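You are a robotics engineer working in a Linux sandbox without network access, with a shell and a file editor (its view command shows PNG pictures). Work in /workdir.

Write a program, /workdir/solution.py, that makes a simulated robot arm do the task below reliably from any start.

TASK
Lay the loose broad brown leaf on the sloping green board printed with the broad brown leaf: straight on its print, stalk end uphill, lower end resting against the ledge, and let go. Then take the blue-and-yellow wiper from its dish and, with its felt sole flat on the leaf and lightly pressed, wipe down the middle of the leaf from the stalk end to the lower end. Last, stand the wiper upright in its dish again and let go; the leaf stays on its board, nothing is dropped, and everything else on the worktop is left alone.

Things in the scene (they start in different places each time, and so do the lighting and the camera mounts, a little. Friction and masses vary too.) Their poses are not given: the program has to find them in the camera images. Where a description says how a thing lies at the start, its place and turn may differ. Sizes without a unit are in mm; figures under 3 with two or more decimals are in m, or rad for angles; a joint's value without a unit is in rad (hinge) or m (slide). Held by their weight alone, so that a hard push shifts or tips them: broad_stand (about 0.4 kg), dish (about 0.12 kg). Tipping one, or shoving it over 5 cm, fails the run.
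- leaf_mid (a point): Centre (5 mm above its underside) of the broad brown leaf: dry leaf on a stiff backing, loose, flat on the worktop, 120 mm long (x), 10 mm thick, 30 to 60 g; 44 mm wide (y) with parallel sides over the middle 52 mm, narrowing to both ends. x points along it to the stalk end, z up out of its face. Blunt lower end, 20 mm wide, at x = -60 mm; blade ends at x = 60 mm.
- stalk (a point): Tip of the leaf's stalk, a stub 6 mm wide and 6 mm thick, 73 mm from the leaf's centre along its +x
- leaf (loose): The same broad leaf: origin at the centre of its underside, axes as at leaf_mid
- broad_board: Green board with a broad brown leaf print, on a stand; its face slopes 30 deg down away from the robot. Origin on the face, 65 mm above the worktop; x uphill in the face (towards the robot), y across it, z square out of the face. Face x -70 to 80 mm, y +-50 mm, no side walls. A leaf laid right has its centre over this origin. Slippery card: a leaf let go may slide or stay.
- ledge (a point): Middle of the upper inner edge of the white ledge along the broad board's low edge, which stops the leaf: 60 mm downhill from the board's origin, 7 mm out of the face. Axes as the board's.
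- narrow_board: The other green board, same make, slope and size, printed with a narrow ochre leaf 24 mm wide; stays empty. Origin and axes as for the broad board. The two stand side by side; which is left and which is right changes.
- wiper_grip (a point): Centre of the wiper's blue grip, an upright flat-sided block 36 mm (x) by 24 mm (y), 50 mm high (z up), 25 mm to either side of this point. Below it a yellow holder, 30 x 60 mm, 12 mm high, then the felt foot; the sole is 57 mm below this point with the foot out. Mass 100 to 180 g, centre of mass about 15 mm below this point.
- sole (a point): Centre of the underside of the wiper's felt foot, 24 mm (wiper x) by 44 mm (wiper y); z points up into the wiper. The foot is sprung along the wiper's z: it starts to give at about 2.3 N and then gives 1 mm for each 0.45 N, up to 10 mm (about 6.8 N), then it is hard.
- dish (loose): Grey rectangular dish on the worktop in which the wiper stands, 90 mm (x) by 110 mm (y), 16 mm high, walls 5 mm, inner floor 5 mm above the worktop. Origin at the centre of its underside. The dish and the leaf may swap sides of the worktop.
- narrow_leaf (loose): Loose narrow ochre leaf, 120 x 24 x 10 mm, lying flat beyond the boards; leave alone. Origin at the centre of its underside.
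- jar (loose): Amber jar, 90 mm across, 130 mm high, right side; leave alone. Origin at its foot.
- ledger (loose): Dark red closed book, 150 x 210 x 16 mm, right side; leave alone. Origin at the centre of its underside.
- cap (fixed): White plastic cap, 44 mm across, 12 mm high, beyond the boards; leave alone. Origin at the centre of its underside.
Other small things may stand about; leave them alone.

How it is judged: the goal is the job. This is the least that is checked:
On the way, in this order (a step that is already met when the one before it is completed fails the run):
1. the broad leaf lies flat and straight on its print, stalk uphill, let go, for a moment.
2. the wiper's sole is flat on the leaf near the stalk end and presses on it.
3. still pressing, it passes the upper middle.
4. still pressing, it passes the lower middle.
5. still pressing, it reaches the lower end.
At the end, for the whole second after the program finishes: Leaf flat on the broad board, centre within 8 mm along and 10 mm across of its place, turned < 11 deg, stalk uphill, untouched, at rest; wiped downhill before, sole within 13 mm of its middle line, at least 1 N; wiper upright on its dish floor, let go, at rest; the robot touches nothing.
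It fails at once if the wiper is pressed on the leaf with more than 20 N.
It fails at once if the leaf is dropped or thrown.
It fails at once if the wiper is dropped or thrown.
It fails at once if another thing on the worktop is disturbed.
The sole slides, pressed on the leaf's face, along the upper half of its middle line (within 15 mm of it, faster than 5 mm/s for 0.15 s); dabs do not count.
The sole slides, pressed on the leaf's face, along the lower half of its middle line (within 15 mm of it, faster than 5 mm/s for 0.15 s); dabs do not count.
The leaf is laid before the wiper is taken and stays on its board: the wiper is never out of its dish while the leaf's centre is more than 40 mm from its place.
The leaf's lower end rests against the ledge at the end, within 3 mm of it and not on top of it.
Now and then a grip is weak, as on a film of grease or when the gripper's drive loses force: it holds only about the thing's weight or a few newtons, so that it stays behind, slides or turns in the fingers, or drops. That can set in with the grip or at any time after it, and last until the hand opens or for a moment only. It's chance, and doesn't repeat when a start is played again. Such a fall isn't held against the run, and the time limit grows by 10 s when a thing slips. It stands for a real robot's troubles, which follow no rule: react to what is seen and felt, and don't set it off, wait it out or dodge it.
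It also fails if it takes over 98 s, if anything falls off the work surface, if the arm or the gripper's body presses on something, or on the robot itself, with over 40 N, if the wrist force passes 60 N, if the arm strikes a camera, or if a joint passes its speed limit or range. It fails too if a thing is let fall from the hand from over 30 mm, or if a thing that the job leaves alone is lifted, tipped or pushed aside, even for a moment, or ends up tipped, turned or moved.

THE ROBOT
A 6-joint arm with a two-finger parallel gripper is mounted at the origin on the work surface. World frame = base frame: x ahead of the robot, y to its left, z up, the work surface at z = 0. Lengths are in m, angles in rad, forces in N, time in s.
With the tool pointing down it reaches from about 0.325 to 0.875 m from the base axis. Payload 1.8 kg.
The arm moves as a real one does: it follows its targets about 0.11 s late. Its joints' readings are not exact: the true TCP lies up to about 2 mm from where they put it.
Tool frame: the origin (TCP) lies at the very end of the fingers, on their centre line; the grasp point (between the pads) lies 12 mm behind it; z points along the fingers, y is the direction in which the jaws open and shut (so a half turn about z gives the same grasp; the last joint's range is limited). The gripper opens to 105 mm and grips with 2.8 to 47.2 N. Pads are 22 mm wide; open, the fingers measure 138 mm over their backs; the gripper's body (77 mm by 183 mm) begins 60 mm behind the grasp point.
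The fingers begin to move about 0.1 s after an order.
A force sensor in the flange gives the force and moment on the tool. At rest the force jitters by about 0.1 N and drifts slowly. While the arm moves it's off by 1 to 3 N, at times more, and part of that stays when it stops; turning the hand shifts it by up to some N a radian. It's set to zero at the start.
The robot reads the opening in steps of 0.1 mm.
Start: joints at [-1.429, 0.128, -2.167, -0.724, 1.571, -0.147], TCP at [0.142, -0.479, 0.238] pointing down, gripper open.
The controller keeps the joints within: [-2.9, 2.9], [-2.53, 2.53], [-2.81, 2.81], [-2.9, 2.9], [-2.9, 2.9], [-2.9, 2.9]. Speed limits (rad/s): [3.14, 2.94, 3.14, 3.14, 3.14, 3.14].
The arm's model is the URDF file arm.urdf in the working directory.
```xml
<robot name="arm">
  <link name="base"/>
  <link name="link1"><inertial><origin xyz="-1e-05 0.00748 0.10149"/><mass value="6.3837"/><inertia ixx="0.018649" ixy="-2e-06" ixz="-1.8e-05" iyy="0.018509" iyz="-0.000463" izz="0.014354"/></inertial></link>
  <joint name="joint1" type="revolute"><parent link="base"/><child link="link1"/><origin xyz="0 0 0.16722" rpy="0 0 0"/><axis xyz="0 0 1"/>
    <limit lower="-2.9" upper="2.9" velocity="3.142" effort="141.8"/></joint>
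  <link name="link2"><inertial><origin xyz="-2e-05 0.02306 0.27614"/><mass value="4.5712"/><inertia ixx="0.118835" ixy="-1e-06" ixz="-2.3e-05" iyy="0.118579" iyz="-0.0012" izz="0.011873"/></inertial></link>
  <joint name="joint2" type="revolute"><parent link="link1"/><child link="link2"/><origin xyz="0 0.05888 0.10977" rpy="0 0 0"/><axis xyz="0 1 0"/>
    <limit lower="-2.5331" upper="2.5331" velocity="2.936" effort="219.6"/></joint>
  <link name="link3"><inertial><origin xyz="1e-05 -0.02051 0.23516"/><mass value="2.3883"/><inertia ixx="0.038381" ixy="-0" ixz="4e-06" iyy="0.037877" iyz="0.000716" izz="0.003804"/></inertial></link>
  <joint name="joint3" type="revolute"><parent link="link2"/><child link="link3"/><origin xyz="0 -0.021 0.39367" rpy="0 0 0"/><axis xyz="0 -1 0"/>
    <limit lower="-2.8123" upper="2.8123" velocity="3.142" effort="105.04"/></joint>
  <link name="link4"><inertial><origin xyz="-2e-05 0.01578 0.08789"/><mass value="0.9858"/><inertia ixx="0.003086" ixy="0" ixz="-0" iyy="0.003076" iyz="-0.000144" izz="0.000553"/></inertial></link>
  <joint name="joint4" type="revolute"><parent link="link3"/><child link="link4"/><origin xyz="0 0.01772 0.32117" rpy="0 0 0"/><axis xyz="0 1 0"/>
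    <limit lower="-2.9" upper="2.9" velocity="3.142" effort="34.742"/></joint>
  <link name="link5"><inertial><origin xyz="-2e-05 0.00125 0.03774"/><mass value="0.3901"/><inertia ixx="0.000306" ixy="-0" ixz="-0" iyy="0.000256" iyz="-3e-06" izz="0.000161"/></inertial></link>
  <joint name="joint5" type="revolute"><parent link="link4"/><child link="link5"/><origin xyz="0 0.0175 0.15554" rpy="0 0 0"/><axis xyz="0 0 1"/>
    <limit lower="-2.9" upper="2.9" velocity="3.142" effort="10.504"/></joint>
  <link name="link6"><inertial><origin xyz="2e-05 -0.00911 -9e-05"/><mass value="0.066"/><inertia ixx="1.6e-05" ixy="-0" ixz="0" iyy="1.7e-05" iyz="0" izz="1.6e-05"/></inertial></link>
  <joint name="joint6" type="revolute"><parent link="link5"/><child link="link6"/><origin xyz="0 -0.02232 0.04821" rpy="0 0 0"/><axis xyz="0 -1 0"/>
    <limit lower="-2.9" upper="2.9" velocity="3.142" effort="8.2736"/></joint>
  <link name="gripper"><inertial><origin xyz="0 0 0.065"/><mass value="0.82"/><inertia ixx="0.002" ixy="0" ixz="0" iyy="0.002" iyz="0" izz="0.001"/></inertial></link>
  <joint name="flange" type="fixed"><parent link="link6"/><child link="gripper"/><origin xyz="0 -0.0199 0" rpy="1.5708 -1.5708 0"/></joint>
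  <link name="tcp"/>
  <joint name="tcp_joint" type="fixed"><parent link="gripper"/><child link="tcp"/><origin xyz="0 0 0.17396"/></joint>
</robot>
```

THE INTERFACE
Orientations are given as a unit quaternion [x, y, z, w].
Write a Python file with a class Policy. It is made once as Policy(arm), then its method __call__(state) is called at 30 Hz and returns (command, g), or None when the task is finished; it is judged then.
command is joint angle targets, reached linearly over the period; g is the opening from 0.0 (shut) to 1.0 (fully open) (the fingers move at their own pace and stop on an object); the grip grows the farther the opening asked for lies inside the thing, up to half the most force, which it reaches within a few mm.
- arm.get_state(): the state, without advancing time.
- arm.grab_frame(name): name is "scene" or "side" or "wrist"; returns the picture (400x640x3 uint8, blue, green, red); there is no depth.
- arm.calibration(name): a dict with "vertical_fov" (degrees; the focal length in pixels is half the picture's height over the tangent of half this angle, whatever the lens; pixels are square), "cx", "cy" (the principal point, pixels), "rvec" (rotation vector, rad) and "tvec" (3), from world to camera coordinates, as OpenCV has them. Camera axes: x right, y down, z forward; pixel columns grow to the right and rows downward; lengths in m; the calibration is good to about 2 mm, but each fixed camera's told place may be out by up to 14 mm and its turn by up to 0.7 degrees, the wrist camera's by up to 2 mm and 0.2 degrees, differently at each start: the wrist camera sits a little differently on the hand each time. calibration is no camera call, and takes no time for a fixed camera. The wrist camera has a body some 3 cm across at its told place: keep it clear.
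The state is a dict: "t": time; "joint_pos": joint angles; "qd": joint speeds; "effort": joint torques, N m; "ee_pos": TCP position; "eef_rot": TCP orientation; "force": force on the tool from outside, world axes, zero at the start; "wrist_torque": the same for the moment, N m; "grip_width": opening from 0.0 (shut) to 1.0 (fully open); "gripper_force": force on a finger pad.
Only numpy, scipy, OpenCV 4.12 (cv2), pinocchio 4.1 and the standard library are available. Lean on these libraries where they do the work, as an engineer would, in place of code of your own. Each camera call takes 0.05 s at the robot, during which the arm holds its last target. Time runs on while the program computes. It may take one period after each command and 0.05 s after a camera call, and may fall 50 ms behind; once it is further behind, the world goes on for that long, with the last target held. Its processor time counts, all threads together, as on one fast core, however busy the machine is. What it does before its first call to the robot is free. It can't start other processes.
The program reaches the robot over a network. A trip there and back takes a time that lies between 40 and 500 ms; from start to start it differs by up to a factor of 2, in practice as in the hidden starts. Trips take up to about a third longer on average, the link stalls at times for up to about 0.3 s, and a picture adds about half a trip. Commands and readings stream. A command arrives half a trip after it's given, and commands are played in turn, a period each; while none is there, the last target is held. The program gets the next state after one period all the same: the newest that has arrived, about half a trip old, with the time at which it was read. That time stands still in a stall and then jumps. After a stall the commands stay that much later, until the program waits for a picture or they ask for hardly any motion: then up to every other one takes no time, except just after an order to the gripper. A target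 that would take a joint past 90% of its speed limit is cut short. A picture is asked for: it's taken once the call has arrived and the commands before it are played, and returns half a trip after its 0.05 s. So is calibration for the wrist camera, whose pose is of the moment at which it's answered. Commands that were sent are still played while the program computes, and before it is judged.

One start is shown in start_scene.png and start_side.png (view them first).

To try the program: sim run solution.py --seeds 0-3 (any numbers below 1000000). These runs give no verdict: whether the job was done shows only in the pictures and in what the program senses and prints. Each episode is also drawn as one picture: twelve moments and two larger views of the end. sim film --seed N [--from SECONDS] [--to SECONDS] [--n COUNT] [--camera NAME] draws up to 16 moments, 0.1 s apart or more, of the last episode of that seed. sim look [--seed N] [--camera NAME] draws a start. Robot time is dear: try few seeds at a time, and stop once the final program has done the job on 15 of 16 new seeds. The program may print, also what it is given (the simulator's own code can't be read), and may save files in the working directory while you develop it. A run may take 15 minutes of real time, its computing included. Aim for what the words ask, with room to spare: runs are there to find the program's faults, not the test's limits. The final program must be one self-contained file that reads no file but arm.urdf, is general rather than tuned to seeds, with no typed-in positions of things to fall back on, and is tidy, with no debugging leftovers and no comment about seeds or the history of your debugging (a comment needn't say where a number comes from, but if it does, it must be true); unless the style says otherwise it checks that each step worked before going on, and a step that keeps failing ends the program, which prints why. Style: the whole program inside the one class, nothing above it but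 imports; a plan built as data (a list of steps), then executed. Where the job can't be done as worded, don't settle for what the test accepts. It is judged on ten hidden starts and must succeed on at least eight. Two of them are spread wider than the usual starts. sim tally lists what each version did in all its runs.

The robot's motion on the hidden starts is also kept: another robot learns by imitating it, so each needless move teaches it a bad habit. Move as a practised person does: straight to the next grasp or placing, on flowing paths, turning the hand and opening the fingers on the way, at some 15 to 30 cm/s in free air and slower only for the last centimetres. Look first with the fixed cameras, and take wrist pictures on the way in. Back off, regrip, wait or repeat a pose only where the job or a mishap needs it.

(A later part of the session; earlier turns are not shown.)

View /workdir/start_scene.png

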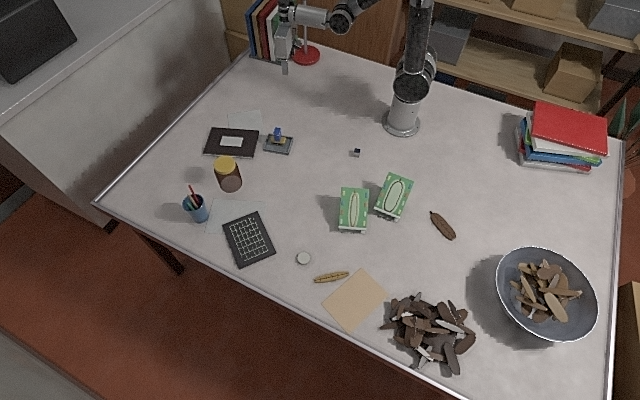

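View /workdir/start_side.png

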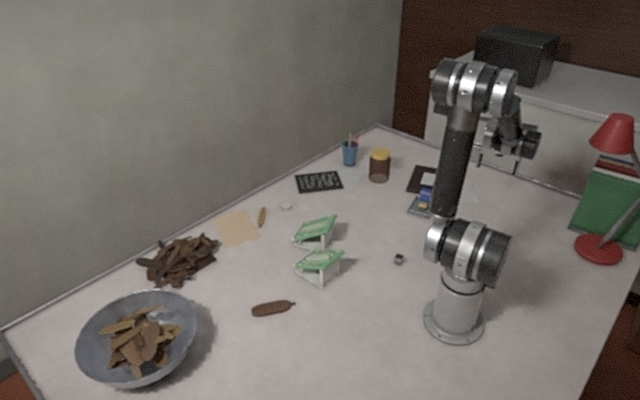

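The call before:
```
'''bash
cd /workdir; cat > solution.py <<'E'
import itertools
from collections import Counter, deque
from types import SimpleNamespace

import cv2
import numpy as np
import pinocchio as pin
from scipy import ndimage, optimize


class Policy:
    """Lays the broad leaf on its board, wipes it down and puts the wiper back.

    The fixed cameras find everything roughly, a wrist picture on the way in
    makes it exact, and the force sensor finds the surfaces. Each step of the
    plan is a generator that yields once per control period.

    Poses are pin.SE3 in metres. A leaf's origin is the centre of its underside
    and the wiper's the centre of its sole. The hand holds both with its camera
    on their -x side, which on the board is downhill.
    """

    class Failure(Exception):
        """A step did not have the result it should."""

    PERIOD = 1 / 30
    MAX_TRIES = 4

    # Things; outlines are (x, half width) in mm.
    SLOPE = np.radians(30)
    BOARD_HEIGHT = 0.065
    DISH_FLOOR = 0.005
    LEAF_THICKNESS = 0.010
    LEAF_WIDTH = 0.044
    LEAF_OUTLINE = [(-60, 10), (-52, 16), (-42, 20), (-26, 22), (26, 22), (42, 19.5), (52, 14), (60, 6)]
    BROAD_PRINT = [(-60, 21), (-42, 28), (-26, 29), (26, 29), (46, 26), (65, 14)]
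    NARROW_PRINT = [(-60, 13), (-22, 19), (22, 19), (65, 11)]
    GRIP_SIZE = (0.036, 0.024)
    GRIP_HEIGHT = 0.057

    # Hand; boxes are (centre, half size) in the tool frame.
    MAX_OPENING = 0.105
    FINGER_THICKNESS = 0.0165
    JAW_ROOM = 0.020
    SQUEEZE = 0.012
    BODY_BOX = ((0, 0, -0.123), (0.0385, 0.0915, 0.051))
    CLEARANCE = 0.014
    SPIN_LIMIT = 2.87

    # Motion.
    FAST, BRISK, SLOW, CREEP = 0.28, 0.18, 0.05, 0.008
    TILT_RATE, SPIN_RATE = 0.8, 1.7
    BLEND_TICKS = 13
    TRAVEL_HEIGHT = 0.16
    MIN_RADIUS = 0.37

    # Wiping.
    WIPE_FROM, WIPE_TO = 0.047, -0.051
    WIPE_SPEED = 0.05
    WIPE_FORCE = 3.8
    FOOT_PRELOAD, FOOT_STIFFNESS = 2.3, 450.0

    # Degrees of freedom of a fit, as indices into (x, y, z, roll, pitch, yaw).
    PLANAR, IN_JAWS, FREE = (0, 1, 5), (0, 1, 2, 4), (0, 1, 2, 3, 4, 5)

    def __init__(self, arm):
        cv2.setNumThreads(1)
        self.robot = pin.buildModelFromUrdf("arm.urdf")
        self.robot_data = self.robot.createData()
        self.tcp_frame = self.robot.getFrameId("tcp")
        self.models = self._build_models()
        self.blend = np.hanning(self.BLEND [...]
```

View /workdir/dev/a.png

```text
0 0.43 broad( 589, -15, 171) narrow( 538,-165, 180) jar( 646,-510, -12) leaf( 513, 423, 111) wiper( 540,-360,  15) q6 1.79
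1 0.42 broad( 617, -39,-172) narrow( 479, 167, 174) jar( 649,-505,  -1) bowl( 574, 651,  19) leaf( 477,-237, 178) wiper( 472, 385, 153) q6 -0.56
2 0.44 broad( 474, -12, 173) narrow( 642,-101,-167) jar( 599,-525,  -0) bowl( 565, 652, -19) leaf( 575,-348,-176) wiper( 550, 384,  29) q6 -0.71
3 0.47 broad( 562, -57, 180) narrow( 475, 172, 170) jar( 598,-508,   0) leaf( 559, 287, -73) wiper( 486,-242, 120) q6 -1.52
4 0.40 broad( 550,  51, 173) narrow( 656,-109, 166) jar( 593,-508,  12) leaf( 497,-368,  68) wiper( 579, 228,  48) q6 1.20
5 0.44 broad( 529,-178, 176) narrow( 474, 177, 179) jar( 573,-537, -10) bowl( 557, 656,   9) leaf( 475, 352, -27) wiper( 619,-330,  -8) q6 -2.16
6 0.46 broad( 442, 132, 179) narrow( 700,-154, 161) jar( 651,-510,   3) leaf( 494,-219, 133) wiper( 466, 283, 161) q6 0.26
7 0.45 broad( 508, -50, 176) narrow( 633,  66,-156) jar( 594,-515,   7) leaf( 533, 361,  22) wiper( 524,-300,  42) q6 -3.04
8 0.47 broad( 546,  93,-172) narrow( 555, -99, 168) jar( 646,-507,  -6) leaf( 484, 299,-104) wiper( 575,-352,  -7) q6 -0.90
9 0.42 broad( 511,-150,-175) narrow( 500, 107,-164) jar( 638,-486,  -5) leaf( 640,-224,  97) wiper( 552, 381, 159) q6 1.01
10 0.45 broad( 548, 113, 174) narrow( 541,-141,-163) jar( 605,-482, -11) bowl( 572, 652,  -8) leaf( 521,-305,-152) wiper( 449, 404,   4) q6 -1.15
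11 0.45 broad( 522, 133, 173) narrow( 421,-151,-176) jar( 594,-540,   4) leaf( 594,-283, 141) wiper( 408, 395,  45) q6 0.13
12 0.45 broad( 475,  32, 175) narrow( 559, 155,-179) jar( 647,-511,   2) leaf( 597, 399,-116) wiper( 500,-201,  30) q6 -0.62
13 0.47 broad( 473, -66, 176) narrow( 679, 183, 172) jar( 641,-483,   1) leaf( 454, 334,-108) wiper( 564,-274, 163) q6 -0.75
14 0.51 broad( 604, -41,-173) narrow( 645, 147, 177) jar( 629,-472,   5) bowl( 564, 655,   7) leaf( 591, 358, 109) wiper( 662,-241,  -7) q6 1.68
15 0.46 broad( 636, 212, 173) narrow( 537,  26,-157) jar( 612,-526,   4) leaf( 506,-441, -88) wiper( 471, 273, 163) q6 -2.43
16 0.51 broad( 618, -77, 178) narrow( 457,   7,-165) jar( 627,-523,  -0) leaf( 500, 202, -31) wiper( 594,-241,  23) q6 -2.35
17 0.41 broad( 624,  78, 178) narrow( 499, -72,-178) jar( 596,-529,   6) bowl( 568, 650,   5) leaf( 432, 333, 179) wiper( 439,-365, 138) q6 0.54
18 0.45 broad( 494, -19, 173) narrow( 650, 199,-151) jar( 630,-529,   4) leaf( 587,-242, 106) wiper( 536, 346,   8) q6 0.78
19 0.45 broad( 547,-154, 173) narrow( 602,  82, 179) jar( 581,-497,   2) leaf( 403,-297,  23) wiper( 439, 418, -19) q6 1.95
20 0.45 broad( 442,-149,-178) narrow( 586, -10,-159) jar( 637,-517,  -4) leaf( 410, 310,-139) wiper( 496,-438,  38) q6 -0.22
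21 0.44 broad( 527, 190, 175) narrow( 643,-122, 176) jar( 613,-472,   4) leaf( 573, 320, 173) wiper( 375,-247,   2) q6 0.53
22 0.49 broad( 543,-137,-176) narrow( 477, 126,-159) jar( 599,-499,  16) leaf( 615,-293,-176) wiper( 546, 349,  -1) q6 -0.62
23 0.50 broad( 488, 115, 174) narrow( 637, -99, 157) jar( 645,-507,   6) leaf( 504,-238,-116) wiper( 508, 275, 165) q6 -1.69
24 0.48 broad( 649,  -7, 180) narrow( 591, 163,-172) jar( 631,-473,  -3) leaf( 600, 324,  97) wiper( 410,-212, 142) q6 1.83
25 0.46 broad( 455,  26, 179) narrow( 628, -90, 174) jar( 626,-523,  -4) leaf( 564, 278,  50) wiper( 554,-418, 160) q6 2.61
26 0.45 broad( 654, 106,-176) narrow( 616, -81, 178) jar( 647,-513,  -3) leaf( 466,-371, -61) wiper( 543, 252,  -5) q6 -2.87
27 0.48 broad( 483, -88, 179) narrow( 594, 168, 165) jar( 622,-524,   4) bowl( 557, 658,  -3) leaf( 442, 222,  36) wiper( 534,-249,  41) q6 2.83
28 0.54 broad( 587, 215, 173) narrow( 642,  26,-136) jar( 678,-547,   2) leaf( 405, 367,  11) wiper( 480,-289,  13) q6 -2.73
29 0.45 broad( 540,  14, 180) narrow( 472,-194, 158) jar( 648,-508,   7) bowl( 550, 652,   4) leaf( 603,-216, 105) wiper( 420, 206,  23) q6 0.86
30 0.47 broad( 630,  62,-177) narrow( 481, -37, 166) jar( 648,-508,   3) leaf( 462, 226,   1) wiper( 500,-382, 163) q6 -2.85
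31 0.46 broad( 593,-105,-180) narrow( 516, 107, 158) jar( 642,-505,   7) leaf( 558,-381, 142) wiper( 577, 358,  -3) q6 -0.04
32 0.46 broad( 510, -74, 177) narrow( 416, 151, 174) jar( 600,-469,  -4) bowl( 557, 657,  -2) leaf( 610, 250,-139) wiper( 644,-324,  -4) q6 -0.43
33 0.45 broad( 455,-132, 175) narrow( 587, 137, 166) jar( 605,-507, -15) bowl( 570, 654, -23) leaf( 624, 316,-157) wiper( 556,-341, 115) q6 -0.03
34 0.53 broad( 412, 167,-176) narrow( 475, -63, 174) jar( 634,-517,  -7) leaf( 497, 347,  79) wiper( 596,-326, 111) q6 2.25
35 0.46 broad( 624,-194,-172) narrow( 497,  16, 179) jar( 587,-537,  -8) leaf( 494, 441,  92) wiper( 415,-233, -18) q6 2.15
36 0.48 broad( 618, 176, 179) narrow( 549, -26,-175) jar( 638,-467,   8) leaf( 575, 314,  70) wiper( 462,-409, 142) q6 2.31
37 0.48 broad( 451, -30,-177) narrow( 619, -21, 150) jar( 611,-523,  -1) leaf( 359, 305, -79) wiper( 600,-292,   3) q6 -1.22
38 0.45 broad( 615, -35,-177) narrow( 479,-153, 157) jar( 584,-532,  12) bowl( 560, 656,   1) leaf( 556, 188,  71) wiper( 551,-317, 155) q6 2.10
39 0.42 broad( 614,-134, 177) narrow( 633,  74, 166) jar( 643,-509,   2) leaf( 387,-279, -45) wiper( 431, 238, 154) q6 -3.13
40 0.43 broad( 477,-167, 172) narrow( 579, 117, 164) jar( 638,-488,  -6) bowl( 569, 650,  10) leaf( 426,-380,  42) wiper( 429, 295, 148) q6 1.55
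41 0.46 broad( 557, 171,-174) narrow( 484,   7,-174) jar( 582,-472,   2) leaf( 583,-288, -43) wiper( 404, 263,  42) q6 -2.95
42 0.46 broad( 618, 155,-176) narrow( 574,-155, 165) jar( 651,-521,   0) leaf( 608,-340, 114) wiper( 378, 379,  33) q6 0.54
43 0.41 broad( 550,  96,-174) narrow( 515,-104, 178) jar( 591,-544,   2) bowl( 575, 652,   2) leaf( 561, 284,   8) wiper( 421,-425,  -8) q6 -2.94
44 0.49 broad( 545, 135,-171) narrow( 587, -91, 168) jar( 598,-482,   9) leaf( 469,-184,  -4) wiper( 573, 315,  17) q6 2.70
45 0.40 broad( 517, 147,-175) narrow( 523,  14,-177) jar( 622,-528,  -0) leaf( 562, 254,  10) wiper( 622,-230,  16) q6 -3.01
46 0.41 broad( 594,  -3,-177) narrow( 652,-170,-160) jar( 621,-523,  -6) leaf( 463,-189,-148) wiper( 517, 328, 147) q6 -1.09
47 0.48 broad( 643,  73, 174) narrow( 685, -89,-162) jar( 607,-469,  -2) leaf( 406, 213,  14) wiper( 559,-288,  -7) q6 -3.06
48 0.46 broad( 575,  11,-176) narrow( 479,-130, 170) jar( 636,-500,  -1) leaf( 604, 177, 122) wiper( 611,-275,   5) q6 1.18
49 0.45 broad( 532,  -2,-178) narrow( 638,-199, 167) jar( 654,-509,   6) bowl( 577, 622,   3) leaf( 489, 328, -36) wiper( 477,-229,  -7) q6 -2.06
50 0.43 broad( 564,  63,-170) narrow( 520, -96,-174) jar( 626,-511,  -2) leaf( 492, 439, 123) wiper( 482,-239,  -3) q6 1.61
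51 0.49 broad( 457, -11, 175) narrow( 532, 170,-155) jar( 656,-475,   4) leaf( 487,-198, 178) wiper( 521, 455,  -6) q6 -0.49
52 0.44 broad( 567,-104, 173) narrow( 611,  87, 161) jar( 629,-505,  -4) leaf( 509, 370, -23) wiper( 487,-327, 154) q6 -2.23
53 0.46 broad( 435,-107,-171) narrow( 637,  95,-166) jar( 603,-480,  -5) leaf( 593,-252,-110) wiper( 557, 356,  46) q6 -1.74
54 0.43 broad( 585,-176,-178) narrow( 514,  84, 164) jar( 652,-531,  -3) bowl( 565, 656,   2) leaf( 544,-372,  28) wiper( 435, 300, 108) q6 1.94
55 0.42 broad( 465, -38, 175) narrow( 495, 127,-146) jar( 649,-502,   7) leaf( 422, 306, -30) wiper( 578,-248, -11) q6 -2.13
56 0.43 broad( 588, 106,-176) narrow( 482, -61, 175) jar( 648,-502,   1) bowl( 564, 655,  -3) leaf( 487, 283, -99) wiper( 532,-245,  -6) q6 -1.02
57 0.41 broad( 589, 150, 177) narrow( 572,-144, 164) jar( 635,-477,   3) bowl( 568, 654,  17) leaf( 467,-349,-111) wiper( 421, 397, 159) q6 -1.98
58 0.43 broad( 531, -26, 175) narrow( 624, 137, 164) jar( 648,-475,   4) leaf( 532, 399, -58) wiper( 602,-222,  47) q6 -1.59
59 0.44 broad( 416,-191, 178) narrow( 504, -12, 177) jar( 601,-468,  -9) bowl( 558, 656,  -8) leaf( 534,-238,-103) wiper( 519, 218, 138) q6 -1.89
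```

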